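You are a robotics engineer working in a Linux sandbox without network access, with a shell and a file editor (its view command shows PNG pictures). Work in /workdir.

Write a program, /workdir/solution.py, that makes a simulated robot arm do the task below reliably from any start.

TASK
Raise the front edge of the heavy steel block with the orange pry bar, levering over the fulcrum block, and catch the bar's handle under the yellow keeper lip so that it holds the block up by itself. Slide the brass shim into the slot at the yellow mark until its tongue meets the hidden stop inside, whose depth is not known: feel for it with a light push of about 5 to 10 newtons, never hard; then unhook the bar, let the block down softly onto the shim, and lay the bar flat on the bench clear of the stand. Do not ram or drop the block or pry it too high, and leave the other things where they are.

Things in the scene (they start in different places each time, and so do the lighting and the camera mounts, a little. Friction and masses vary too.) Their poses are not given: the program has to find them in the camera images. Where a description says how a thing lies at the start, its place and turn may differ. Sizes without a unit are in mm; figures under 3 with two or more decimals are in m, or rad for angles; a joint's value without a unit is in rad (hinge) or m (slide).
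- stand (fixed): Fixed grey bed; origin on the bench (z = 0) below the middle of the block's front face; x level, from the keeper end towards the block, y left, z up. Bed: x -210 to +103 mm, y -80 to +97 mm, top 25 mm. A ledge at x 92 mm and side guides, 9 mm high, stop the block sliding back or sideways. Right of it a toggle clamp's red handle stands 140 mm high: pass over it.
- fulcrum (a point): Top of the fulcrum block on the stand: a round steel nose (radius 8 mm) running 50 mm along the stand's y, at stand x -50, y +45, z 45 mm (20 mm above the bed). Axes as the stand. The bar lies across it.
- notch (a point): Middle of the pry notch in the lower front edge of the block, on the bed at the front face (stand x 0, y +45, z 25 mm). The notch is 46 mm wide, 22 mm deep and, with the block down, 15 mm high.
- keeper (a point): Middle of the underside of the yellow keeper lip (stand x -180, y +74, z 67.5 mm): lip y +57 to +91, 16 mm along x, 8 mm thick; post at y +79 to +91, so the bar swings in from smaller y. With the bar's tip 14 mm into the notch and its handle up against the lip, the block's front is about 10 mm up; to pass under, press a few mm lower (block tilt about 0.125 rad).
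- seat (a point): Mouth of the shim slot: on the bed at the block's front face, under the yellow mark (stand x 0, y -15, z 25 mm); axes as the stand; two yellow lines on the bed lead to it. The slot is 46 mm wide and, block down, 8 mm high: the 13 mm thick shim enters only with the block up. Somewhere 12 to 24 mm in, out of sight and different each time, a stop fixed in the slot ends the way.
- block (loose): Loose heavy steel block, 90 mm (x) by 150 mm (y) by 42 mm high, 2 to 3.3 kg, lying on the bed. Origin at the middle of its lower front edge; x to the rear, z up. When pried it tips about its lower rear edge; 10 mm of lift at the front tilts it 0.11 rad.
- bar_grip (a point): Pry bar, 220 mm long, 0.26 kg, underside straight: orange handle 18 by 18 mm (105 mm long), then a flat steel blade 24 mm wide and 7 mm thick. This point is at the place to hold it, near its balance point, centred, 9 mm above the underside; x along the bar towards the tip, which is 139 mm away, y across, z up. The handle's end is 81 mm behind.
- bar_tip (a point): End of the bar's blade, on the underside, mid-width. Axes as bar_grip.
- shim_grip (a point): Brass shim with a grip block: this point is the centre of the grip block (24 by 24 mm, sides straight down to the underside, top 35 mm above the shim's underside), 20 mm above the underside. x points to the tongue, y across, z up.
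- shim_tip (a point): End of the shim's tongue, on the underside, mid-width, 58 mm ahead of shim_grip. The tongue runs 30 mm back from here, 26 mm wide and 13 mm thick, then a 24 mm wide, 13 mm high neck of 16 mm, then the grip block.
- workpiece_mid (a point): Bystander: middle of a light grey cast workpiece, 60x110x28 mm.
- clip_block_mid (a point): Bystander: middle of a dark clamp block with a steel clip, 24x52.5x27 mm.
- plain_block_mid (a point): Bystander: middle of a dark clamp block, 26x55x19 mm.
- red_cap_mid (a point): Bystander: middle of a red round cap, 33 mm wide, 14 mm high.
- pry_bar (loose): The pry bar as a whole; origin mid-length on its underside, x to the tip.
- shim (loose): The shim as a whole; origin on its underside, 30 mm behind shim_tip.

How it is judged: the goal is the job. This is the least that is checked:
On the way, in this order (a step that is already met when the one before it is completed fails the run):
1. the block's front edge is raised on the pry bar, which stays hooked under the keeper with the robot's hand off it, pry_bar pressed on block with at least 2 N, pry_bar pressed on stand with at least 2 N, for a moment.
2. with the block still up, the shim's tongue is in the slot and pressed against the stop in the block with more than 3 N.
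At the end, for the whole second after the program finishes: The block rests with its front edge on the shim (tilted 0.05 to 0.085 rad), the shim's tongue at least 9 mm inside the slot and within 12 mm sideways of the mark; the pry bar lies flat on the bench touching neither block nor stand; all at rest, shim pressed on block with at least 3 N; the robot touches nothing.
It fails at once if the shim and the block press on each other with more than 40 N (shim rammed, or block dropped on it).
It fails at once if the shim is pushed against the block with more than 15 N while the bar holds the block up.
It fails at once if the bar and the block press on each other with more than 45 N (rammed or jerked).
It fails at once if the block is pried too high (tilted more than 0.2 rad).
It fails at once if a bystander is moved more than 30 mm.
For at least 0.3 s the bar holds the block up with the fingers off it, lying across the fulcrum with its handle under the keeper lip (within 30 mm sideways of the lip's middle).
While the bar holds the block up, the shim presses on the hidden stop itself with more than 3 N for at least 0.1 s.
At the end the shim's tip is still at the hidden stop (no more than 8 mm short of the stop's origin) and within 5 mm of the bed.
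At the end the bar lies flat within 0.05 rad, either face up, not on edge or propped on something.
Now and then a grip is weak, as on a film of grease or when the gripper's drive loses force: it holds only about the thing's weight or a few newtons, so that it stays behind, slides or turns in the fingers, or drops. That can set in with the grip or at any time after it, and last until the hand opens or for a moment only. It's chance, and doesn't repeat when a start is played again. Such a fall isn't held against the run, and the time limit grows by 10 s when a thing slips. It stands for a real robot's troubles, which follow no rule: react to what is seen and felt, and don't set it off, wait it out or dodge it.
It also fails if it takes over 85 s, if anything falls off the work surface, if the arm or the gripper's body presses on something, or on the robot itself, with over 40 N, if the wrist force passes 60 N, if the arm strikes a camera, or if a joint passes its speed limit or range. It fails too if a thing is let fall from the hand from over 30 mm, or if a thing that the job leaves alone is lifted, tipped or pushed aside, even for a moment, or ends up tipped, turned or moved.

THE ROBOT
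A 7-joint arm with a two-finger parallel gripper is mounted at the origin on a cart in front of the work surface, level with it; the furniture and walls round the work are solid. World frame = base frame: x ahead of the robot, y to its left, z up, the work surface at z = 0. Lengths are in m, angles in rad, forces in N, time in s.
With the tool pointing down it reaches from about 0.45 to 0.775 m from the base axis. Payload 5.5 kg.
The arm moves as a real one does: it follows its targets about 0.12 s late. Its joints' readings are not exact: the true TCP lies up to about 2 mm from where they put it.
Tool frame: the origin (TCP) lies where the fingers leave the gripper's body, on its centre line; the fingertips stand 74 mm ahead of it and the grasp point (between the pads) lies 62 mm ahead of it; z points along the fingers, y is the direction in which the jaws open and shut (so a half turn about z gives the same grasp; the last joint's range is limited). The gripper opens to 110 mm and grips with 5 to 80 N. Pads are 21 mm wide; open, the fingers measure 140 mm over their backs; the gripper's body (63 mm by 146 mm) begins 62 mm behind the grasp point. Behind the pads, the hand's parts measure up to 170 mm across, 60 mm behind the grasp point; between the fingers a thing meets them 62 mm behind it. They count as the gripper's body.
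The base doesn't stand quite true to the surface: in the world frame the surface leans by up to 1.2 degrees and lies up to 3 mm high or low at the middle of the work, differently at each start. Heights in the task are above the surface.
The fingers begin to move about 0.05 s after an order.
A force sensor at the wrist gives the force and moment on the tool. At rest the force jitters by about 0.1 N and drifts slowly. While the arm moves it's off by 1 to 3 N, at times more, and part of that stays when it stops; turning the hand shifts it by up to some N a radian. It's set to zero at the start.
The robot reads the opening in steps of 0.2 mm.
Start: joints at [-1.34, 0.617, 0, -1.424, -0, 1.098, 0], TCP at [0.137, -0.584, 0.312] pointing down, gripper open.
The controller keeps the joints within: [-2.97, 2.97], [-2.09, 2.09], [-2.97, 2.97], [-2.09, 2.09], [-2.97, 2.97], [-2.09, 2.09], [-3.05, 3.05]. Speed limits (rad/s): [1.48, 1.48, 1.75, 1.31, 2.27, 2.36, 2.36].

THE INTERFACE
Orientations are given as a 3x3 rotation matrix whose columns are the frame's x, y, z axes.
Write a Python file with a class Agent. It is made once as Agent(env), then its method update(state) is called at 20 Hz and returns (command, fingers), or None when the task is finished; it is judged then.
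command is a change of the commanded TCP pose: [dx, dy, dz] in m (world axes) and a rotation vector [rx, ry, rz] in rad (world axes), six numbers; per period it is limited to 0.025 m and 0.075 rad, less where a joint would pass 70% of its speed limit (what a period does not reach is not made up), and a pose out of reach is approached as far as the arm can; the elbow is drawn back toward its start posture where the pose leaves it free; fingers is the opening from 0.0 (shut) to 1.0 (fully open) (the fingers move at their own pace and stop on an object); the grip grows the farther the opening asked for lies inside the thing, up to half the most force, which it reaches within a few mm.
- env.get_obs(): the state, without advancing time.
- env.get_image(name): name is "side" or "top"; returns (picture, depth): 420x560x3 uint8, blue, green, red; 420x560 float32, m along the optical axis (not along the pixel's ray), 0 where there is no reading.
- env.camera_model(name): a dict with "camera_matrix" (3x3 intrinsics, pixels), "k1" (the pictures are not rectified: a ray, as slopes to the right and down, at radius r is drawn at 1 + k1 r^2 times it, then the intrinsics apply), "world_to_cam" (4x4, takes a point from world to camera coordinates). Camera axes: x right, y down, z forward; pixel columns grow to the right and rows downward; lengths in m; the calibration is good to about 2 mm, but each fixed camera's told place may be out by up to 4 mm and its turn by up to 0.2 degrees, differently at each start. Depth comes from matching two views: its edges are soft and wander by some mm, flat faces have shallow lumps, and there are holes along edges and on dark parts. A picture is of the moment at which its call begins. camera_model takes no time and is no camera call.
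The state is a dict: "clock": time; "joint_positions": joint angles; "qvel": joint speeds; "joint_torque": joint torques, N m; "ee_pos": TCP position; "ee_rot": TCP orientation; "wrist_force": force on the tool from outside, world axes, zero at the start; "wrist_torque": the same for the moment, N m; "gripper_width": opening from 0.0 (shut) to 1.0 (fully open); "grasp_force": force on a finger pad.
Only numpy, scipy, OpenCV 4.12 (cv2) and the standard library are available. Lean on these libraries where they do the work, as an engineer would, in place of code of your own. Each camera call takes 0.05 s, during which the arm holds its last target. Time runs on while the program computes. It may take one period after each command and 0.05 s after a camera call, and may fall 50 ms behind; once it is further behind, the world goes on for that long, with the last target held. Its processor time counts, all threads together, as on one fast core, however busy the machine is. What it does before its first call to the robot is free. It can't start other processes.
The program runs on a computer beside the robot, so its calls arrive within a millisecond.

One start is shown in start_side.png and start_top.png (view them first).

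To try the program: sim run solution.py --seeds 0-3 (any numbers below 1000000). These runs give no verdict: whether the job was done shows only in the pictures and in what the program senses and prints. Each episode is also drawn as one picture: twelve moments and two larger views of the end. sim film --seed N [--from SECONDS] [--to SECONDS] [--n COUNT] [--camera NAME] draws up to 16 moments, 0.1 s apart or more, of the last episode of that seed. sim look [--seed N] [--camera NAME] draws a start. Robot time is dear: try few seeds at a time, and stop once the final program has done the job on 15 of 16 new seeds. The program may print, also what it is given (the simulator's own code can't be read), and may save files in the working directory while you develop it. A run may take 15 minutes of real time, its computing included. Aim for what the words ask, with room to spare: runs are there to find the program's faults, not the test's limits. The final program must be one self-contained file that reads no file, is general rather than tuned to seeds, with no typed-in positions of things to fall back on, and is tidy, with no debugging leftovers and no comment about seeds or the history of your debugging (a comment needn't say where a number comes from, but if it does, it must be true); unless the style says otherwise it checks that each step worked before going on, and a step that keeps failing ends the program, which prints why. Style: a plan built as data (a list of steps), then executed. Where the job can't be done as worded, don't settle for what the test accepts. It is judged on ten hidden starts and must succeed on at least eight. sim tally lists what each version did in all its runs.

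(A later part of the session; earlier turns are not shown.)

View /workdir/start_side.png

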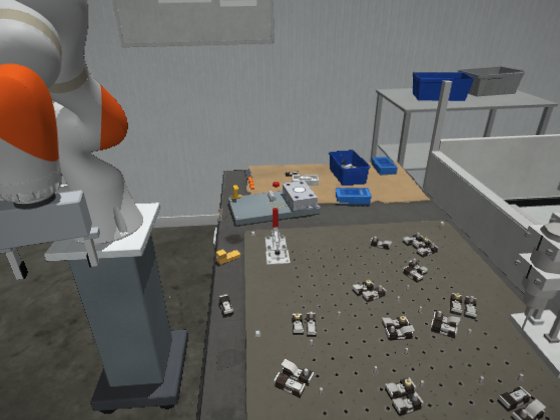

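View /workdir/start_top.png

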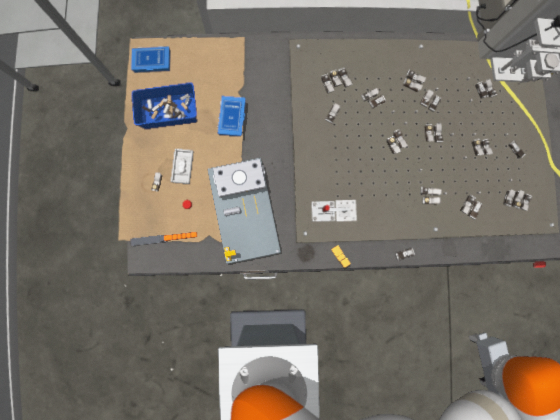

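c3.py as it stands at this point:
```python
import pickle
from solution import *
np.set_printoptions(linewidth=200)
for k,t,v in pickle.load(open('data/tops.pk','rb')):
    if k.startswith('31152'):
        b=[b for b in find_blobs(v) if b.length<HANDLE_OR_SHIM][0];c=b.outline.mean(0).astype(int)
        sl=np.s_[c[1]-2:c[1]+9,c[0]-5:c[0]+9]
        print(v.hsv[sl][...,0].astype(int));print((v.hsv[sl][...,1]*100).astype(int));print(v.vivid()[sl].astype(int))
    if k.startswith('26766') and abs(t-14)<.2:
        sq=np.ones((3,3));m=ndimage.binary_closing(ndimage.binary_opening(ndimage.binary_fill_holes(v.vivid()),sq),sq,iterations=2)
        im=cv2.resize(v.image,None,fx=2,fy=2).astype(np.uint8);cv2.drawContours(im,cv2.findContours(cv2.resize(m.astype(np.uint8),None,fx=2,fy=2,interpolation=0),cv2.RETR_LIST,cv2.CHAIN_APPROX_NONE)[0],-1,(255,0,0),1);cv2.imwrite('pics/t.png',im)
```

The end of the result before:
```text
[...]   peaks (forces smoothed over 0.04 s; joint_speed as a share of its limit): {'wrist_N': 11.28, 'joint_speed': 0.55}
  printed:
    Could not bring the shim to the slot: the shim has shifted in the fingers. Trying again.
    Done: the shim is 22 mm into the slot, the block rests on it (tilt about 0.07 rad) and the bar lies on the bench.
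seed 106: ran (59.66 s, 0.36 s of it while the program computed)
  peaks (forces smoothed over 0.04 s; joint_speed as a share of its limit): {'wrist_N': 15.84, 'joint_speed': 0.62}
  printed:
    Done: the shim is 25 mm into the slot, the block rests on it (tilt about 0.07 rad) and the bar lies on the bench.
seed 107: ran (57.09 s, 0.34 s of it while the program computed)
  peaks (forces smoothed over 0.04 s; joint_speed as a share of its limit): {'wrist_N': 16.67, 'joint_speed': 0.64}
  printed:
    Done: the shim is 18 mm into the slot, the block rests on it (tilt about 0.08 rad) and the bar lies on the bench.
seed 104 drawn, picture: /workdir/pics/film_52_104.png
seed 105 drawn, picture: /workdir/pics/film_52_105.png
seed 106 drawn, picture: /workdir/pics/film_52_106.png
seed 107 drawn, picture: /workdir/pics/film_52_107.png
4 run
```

```bash
cd /workdir && sim run solution.py --seeds 108-111; sim run solution.py --seeds 112-115
```

```text
seed 108: ran (73.35 s, 0.35 s of it while the program computed)
  peaks (forces smoothed over 0.04 s; joint_speed as a share of its limit): {'wrist_N': 17.34, 'joint_speed': 0.55}
  printed:
    Could not feel for the fulcrum: the bar has turned in the fingers. Trying again.
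    Could not slide the shim to the stop: the shim slides in the fingers. Trying again.
    Done: the shim is 18 mm into the slot, the block rests on it (tilt about 0.07 rad) and the bar lies on the bench.
seed 109: ran (57.38 s, 0.38 s of it while the program computed)
  peaks (forces smoothed over 0.04 s; joint_speed as a share of its limit): {'wrist_N': 12.26, 'joint_speed': 0.53}
  printed:
    Done: the shim is 14 mm into the slot, the block rests on it (tilt about 0.05 rad) and the bar lies on the bench.
seed 110: ran (77.93 s, 0.38 s of it while the program computed)
  peaks (forces smoothed over 0.04 s; joint_speed as a share of its limit): {'wrist_N': 11.91, 'joint_speed': 0.57}
  printed:
    Could not bring the shim to the slot: the shim has shifted in the fingers. Trying again.
    Could not bring the shim to the slot: the grip on the shim has gone weak. Trying again.
    Done: the shim is 16 mm into the slot, the block rests on it (tilt about 0.06 rad) and the bar lies on the bench.
seed 111: ran (57.23 s, 0.33 s of it while the program computed)
  peaks (forces smoothed over 0.04 s; joint_speed as a share of its limit): {'wrist_N': 13.31, 'joint_speed': 0.53}
  printed:
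    Done: the shim is 17 mm into the slot, the block rests on it (tilt about 0.07 rad) and the bar lies on the bench.
seed 108 drawn, picture: /workdir/pics/film_56_108.png
seed 109 drawn, picture: /workdir/pics/film_56_109.png
seed 110 drawn, picture: /workdir/pics/film_56_110.png
seed 111 drawn, picture: /workdir/pics/film_56_111.png
4 run
seed 112: ran (64.15 s, 0.35 s of it while the program computed)
  peaks (forces smoothed over 0.04 s; joint_speed as a share of its limit): {'wrist_N': 22.95, 'joint_speed': 0.57}
  printed:
    Could not bring the shim to the slot: the grip on the shim has gone weak. Trying again.
    Done: the shim is 21 mm into the slot, the block rests on it (tilt about 0.06 rad) and the bar lies on the bench.
seed 113: ran (59.97 s, 0.42 s of it while the program computed)
  peaks (forces smoothed over 0.04 s; joint_speed as a share of its limit): {'wrist_N': 13.33, 'joint_speed': 0.53}
  printed:
    Could not feel for the fulcrum: the grip on the bar has gone weak. Trying again.
    Done: the shim is 14 mm into the slot, the block rests on it (tilt about 0.07 rad) and the bar lies on the bench.
seed 114: ran (58.69 s, 0.34 s of it while the program computed)
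  peaks (forces smoothed over 0.04 s; joint_speed as a share of its limit): {'wrist_N': 13.09, 'joint_speed': 0.56}
  printed:
    Done: the shim is 14 mm into the slot, the block rests on it (tilt about 0.05 rad) and the bar lies on the bench.
seed 115: ran (58.29 s, 0.39 s of it while the program computed)
  peaks (forces smoothed over 0.04 s; joint_speed as a share of its limit): {'wrist_N': 14.82, 'joint_speed': 0.6}
  printed:
    Done: the shim is 20 mm into the slot, the block rests on it (tilt about 0.07 rad) and the bar lies on the bench.
seed 112 drawn, picture: /workdir/pics/film_60_112.png
seed 113 drawn, picture: /workdir/pics/film_60_113.png
seed 114 drawn, picture: /workdir/pics/film_60_114.png
seed 115 drawn, picture: /workdir/pics/film_60_115.png
4 run
```

```bash
cd /workdir && sim film --seed 110 --camera top --n 2; sim film --seed 110 --camera top --n 1 --from 0 --to 0.1; python3 - <<'E'
import cv2,glob,os,numpy as np
for f in sorted(glob.glob('pics/*.png'),key=os.path.getmtime)[-2:]:print(f,cv2.imread(f).shape)
T=[]
for s in range(100,116):
    n={25:45,26:52,27:56,28:60}[s//4]
    im=cv2.imread(f'pics/film_{n}_{s}.png')[675+150:675+300,140:360]
    im=cv2.resize(im,None,fx=2,fy=2,interpolation=cv2.INTER_CUBIC);cv2.putText(im,str(s),(5,20),0,.7,(0,0,0),2);T.append(im)
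cv2.imwrite('pics/ends.png',np.vstack([np.hstack(T[i:i+4]) for i in range(0,16,4)]))
E
sim tally | tail -15
```

View /workdir/pics/ends.png

```text
picture: /workdir/pics/part_0_110.png
picture: /workdir/pics/part_1_110.png
pics/part_0_110.png (450, 1200, 3)
pics/part_1_110.png (450, 1200, 3)
versions 1-9: 22 runs
version 10, i1.py: 1 runs, on seeds 12; peak wrist force 22 N, highest fall 44 mm, largest shift of a thing to be left alone 0 mm
version 11, i2.py: 1 runs, on seeds 11; peak wrist force 75 N, highest fall 25 mm, largest shift of a thing to be left alone 0 mm
version 12, i3.py: 1 runs, on seeds 13; peak wrist force 17 N, highest fall 29 mm, largest shift of a thing to be left alone 0 mm
version 13, i1.py: 1 runs, on seeds 12; peak wrist force 41 N, highest fall 44 mm, largest shift of a thing to be left alone 0 mm
version 14, i2.py: 1 runs, on seeds 11; peak wrist force 23 N, highest fall 37 mm, largest shift of a thing to be left alone 0 mm
version 15, dev.py: 8 runs, on seeds 14-21; peak wrist force 27 N, highest fall 0 mm, largest shift of a thing to be left alone 0 mm
version 16, dev.py: 4 runs, on seeds 14-15,17,20; peak wrist force 27 N, highest fall 0 mm, largest shift of a thing to be left alone 0 mm
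version 17, t1.py: 1 runs, on seeds 22; peak wrist force 15 N, highest fall 0 mm, largest shift of a thing to be left alone 0 mm
version 18, t2.py: 1 runs, on seeds 23; peak wrist force 13 N, highest fall 0 mm, largest shift of a thing to be left alone 0 mm
version 19, solution.py as it stands: 16 runs, on seeds 100-115; peak wrist force 23 N, highest fall 30 mm, largest shift of a thing to be left alone 0 mm
version 20, dev.py: 2 runs, on seeds 100-101; peak wrist force 19 N, highest fall 1 mm, largest shift of a thing to be left alone 0 mm
version 21, t1.py: 1 runs, on seeds 101; peak wrist force 13 N, highest fall 0 mm, largest shift of a thing to be left alone 0 mm
```

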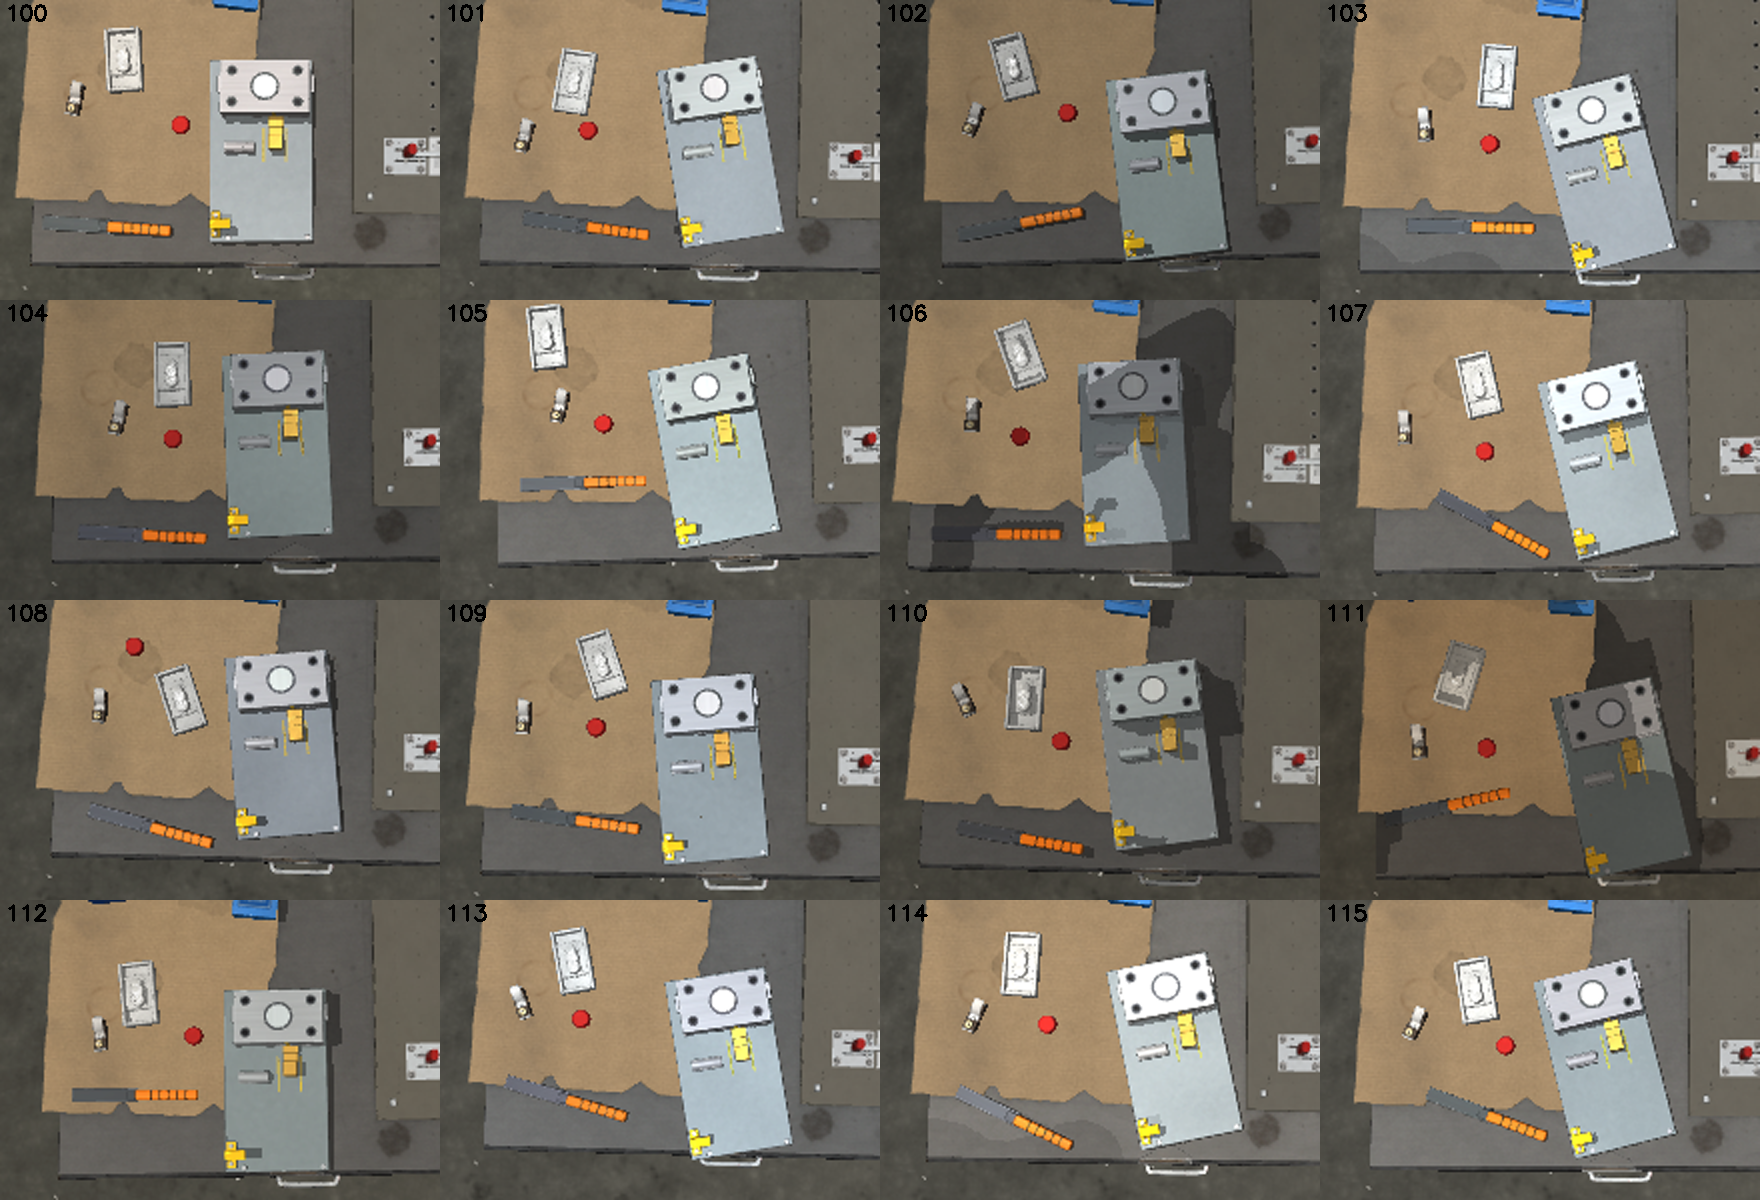

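```bash
cd /workdir && sim tally --help 2>&1 | head; sim film --seed 112 --from 29 --to 36.5 --n 16 --camera side; python3 -c "
import cv2,glob,os
f=sorted(glob.glob('pics/part*.png'),key=os.path.getmtime)[-1];print(f,cv2.imread(f).shape)"; ls *.py
```

```text
usage: sim tally [-h] [program]

positional arguments:
  program

options:
  -h, --help  show this help message and exit
picture: /workdir/pics/part_2_112.png
pics/part_2_112.png (900, 1200, 3)
an.py
c1.py
c2.py
c3.py
cap.py
dev.py
e.py
ed.py
i1.py
i2.py
i3.py
im.py
inj.py
lg.py
off.py
pk.py
q.py
sl.py
solution.py
t1.py
t2.py
v1.py
v2.py
v3.py
v4.py
v5.py
v6.py
v7.py
v8.py
v9.py
x1.py
```

```bash
cd /workdir && cat > fz.py <<'E'
import subprocess,sys,cv2,numpy as np,os
rows=[]
for spec in sys.argv[1:]:
    seed,a,b=spec.split(':');ts=np.linspace(float(a),float(b),12);T=[]
    for t0,t1 in ts.reshape(-1,2):
        p=subprocess.run(f'sim film --seed {seed} --camera side --n 2 --from {t0} --to {t1}',shell=True,capture_output=True,text=True).stdout.split()[-1]
        im=cv2.imread(p);os.remove(p)
        for i,t in enumerate((t0,t1)):
            c=cv2.resize(im[170:310,600*i+215:600*i+315],None,fx=3,fy=2.4,interpolation=cv2.INTER_CUBIC)
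            cv2.putText(c,f'{seed} {t:.1f}',(5,20),0,.6,(0,255,255),2);T.append(c)
    rows+=[np.hstack(T[:6]),np.hstack(T[6:])]
cv2.imwrite('pics/t.png',np.vstack(rows))
E
python3 fz.py 112:28.5:37.3 110:33:50.6
```

View /workdir/pics/t.png

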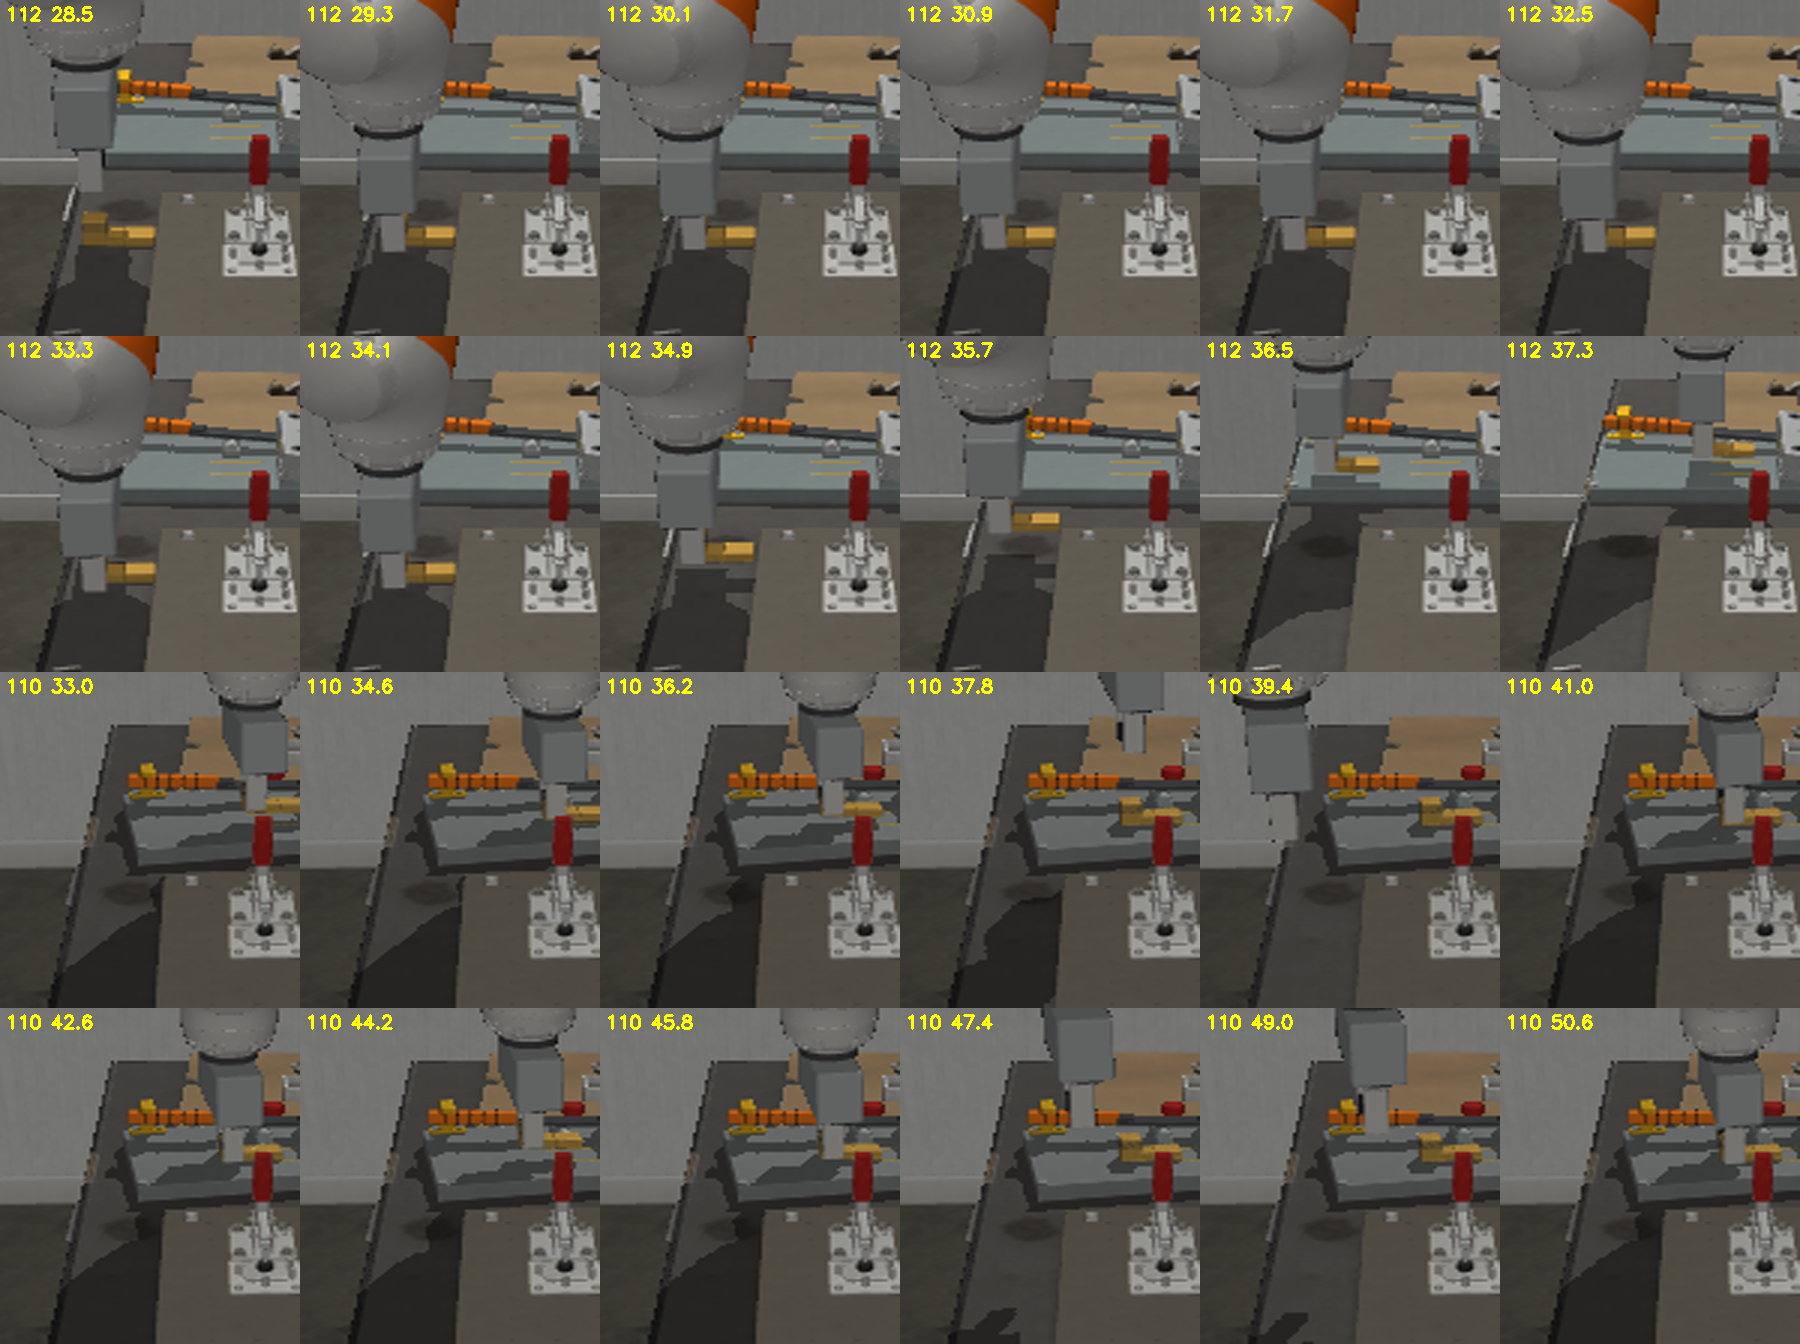

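```bash
cd /workdir && sed -i 's/im\[170:310,600\*i+215:600\*i+315\],None,fx=3,fy=2.4/im[170:237,600*i+232:600*i+292],None,fx=5,fy=5/' fz.py && python3 fz.py 108:8:13.5 113:7.5:13
```

View /workdir/pics/t.png

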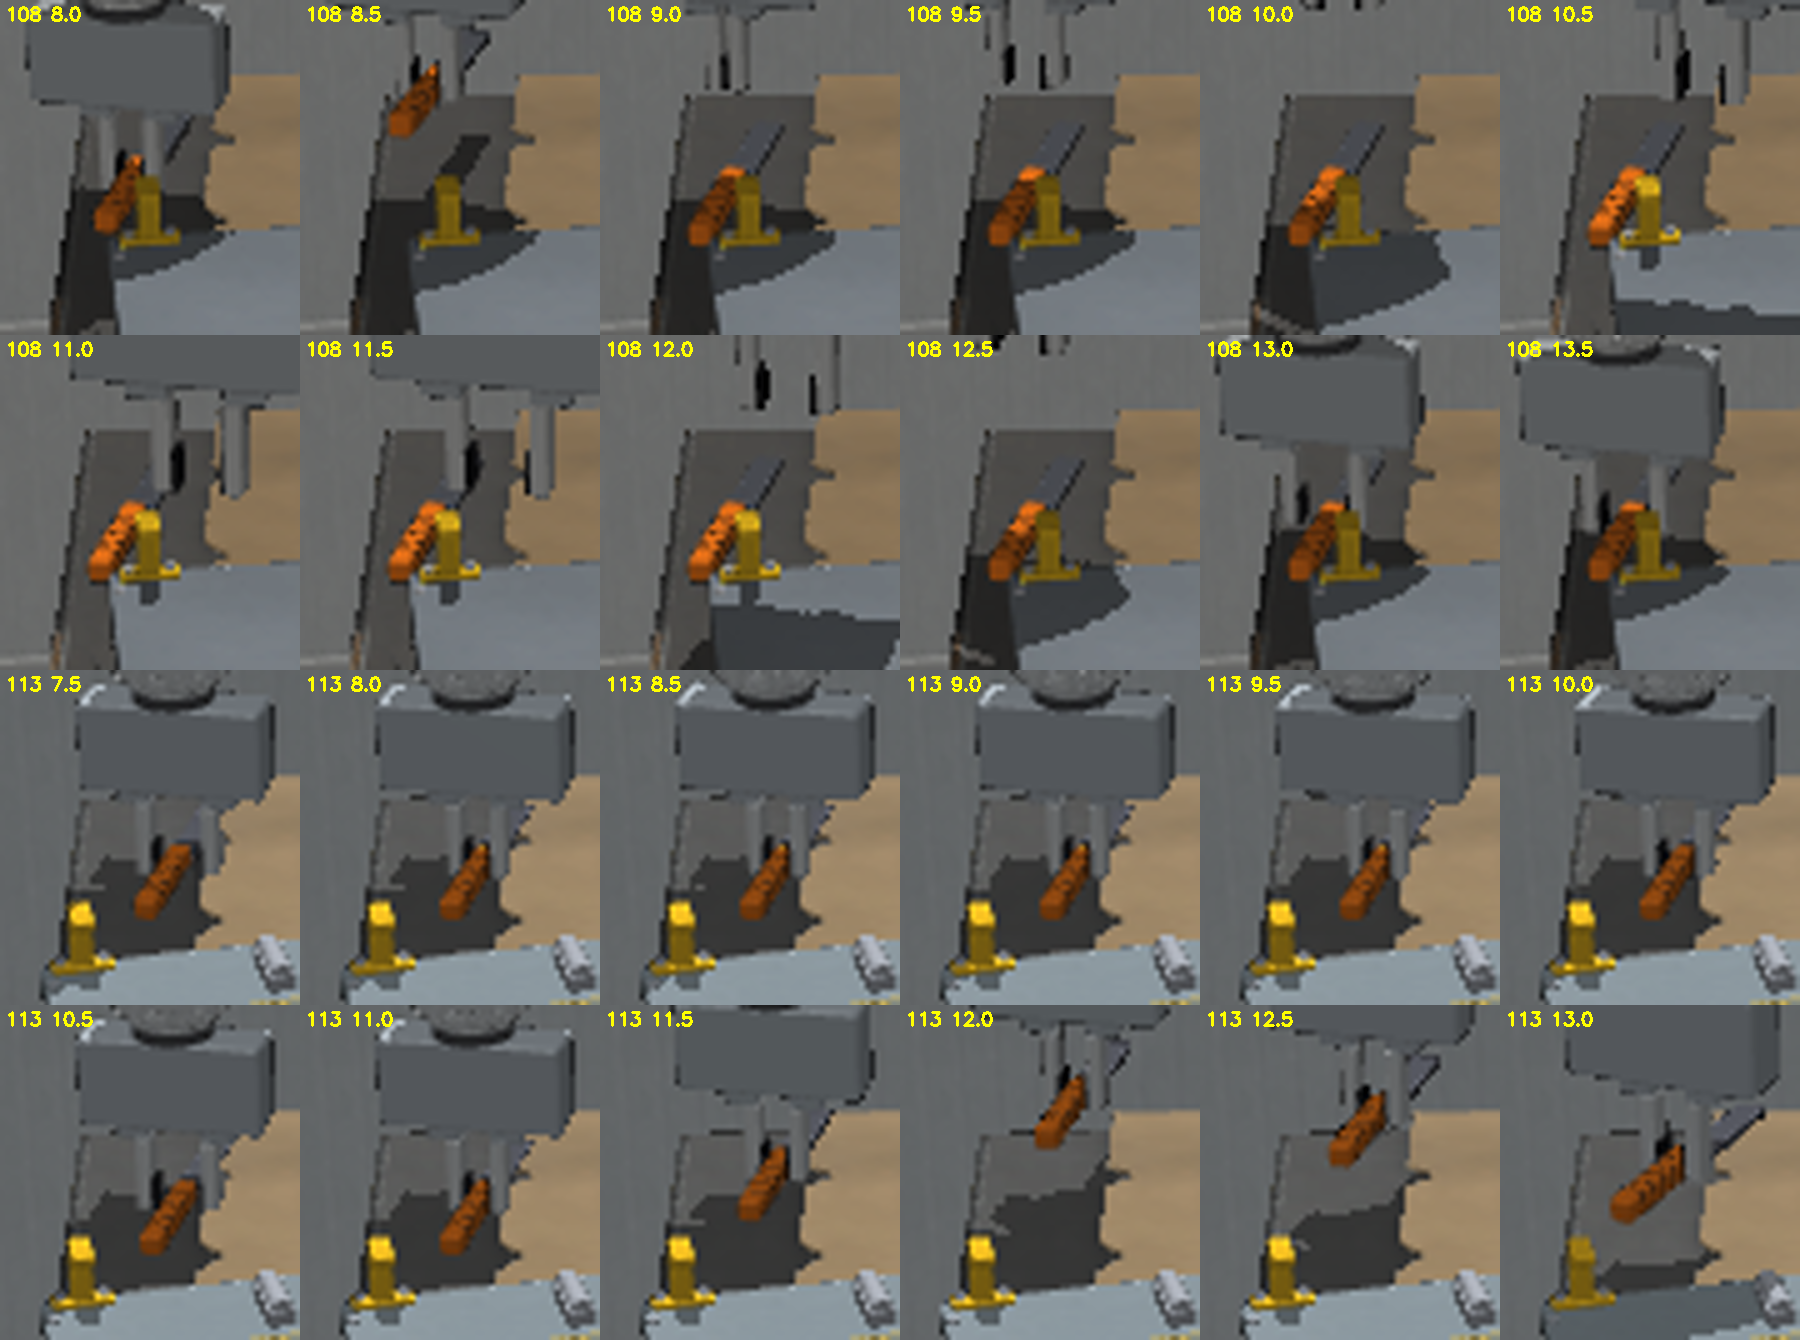

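```bash
cd /workdir && python3 fz.py 108:8.1:9.2 && cp pics/t.png pics/a.png && sed 's/im\[170:237,600\*i+232:600\*i+292\],None,fx=5,fy=5/im[190:257,600*i+268:600*i+328],None,fx=5,fy=5/' fz.py > fz2.py && python3 fz2.py 105:34:40.6 110:42.6:47 && python3 -c "
import cv2,numpy as np
cv2.imwrite('pics/t.png',cv2.resize(np.vstack([cv2.imread('pics/a.png'),cv2.imread('pics/t.png')]),None,fx=.8,fy=.8))"
```

View /workdir/pics/t.png

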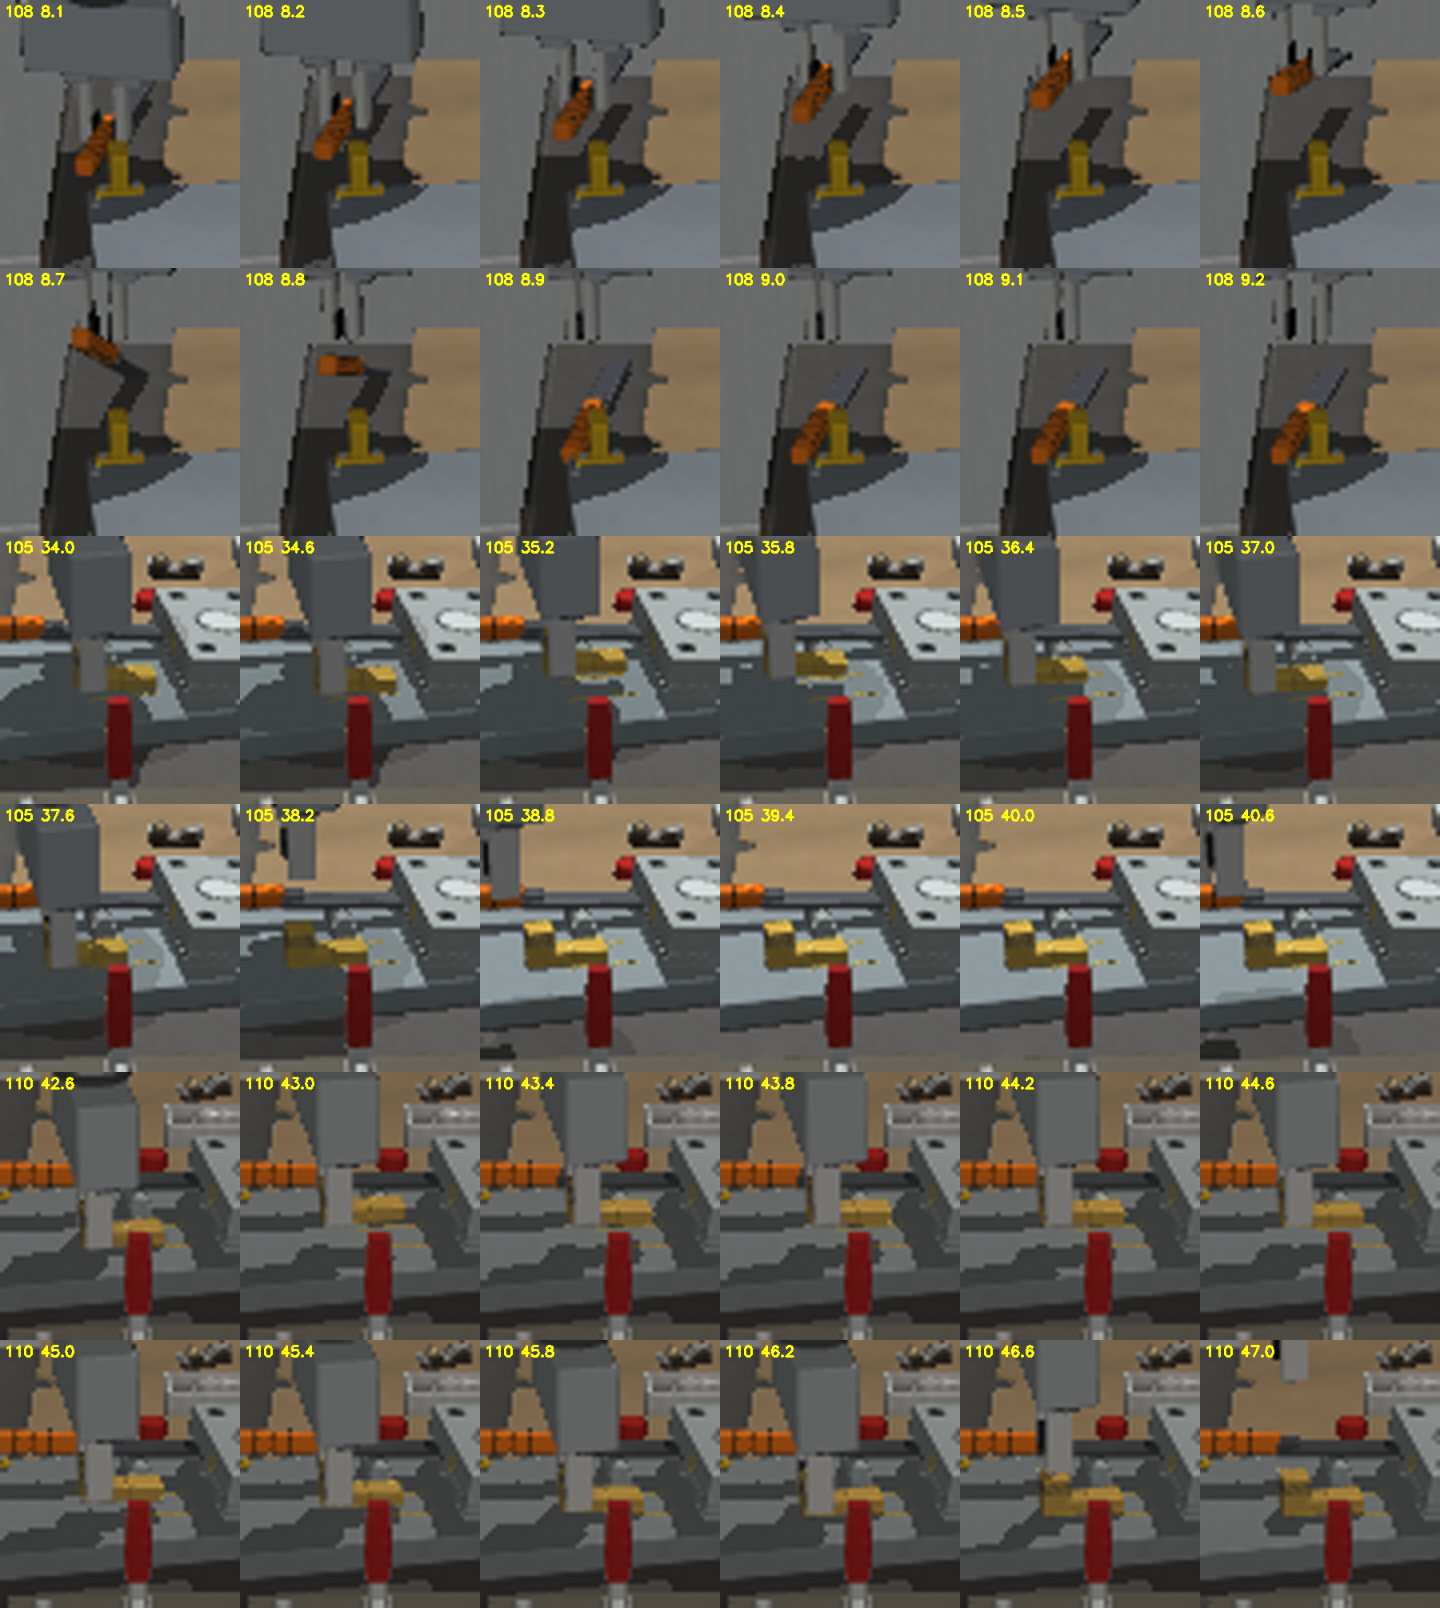

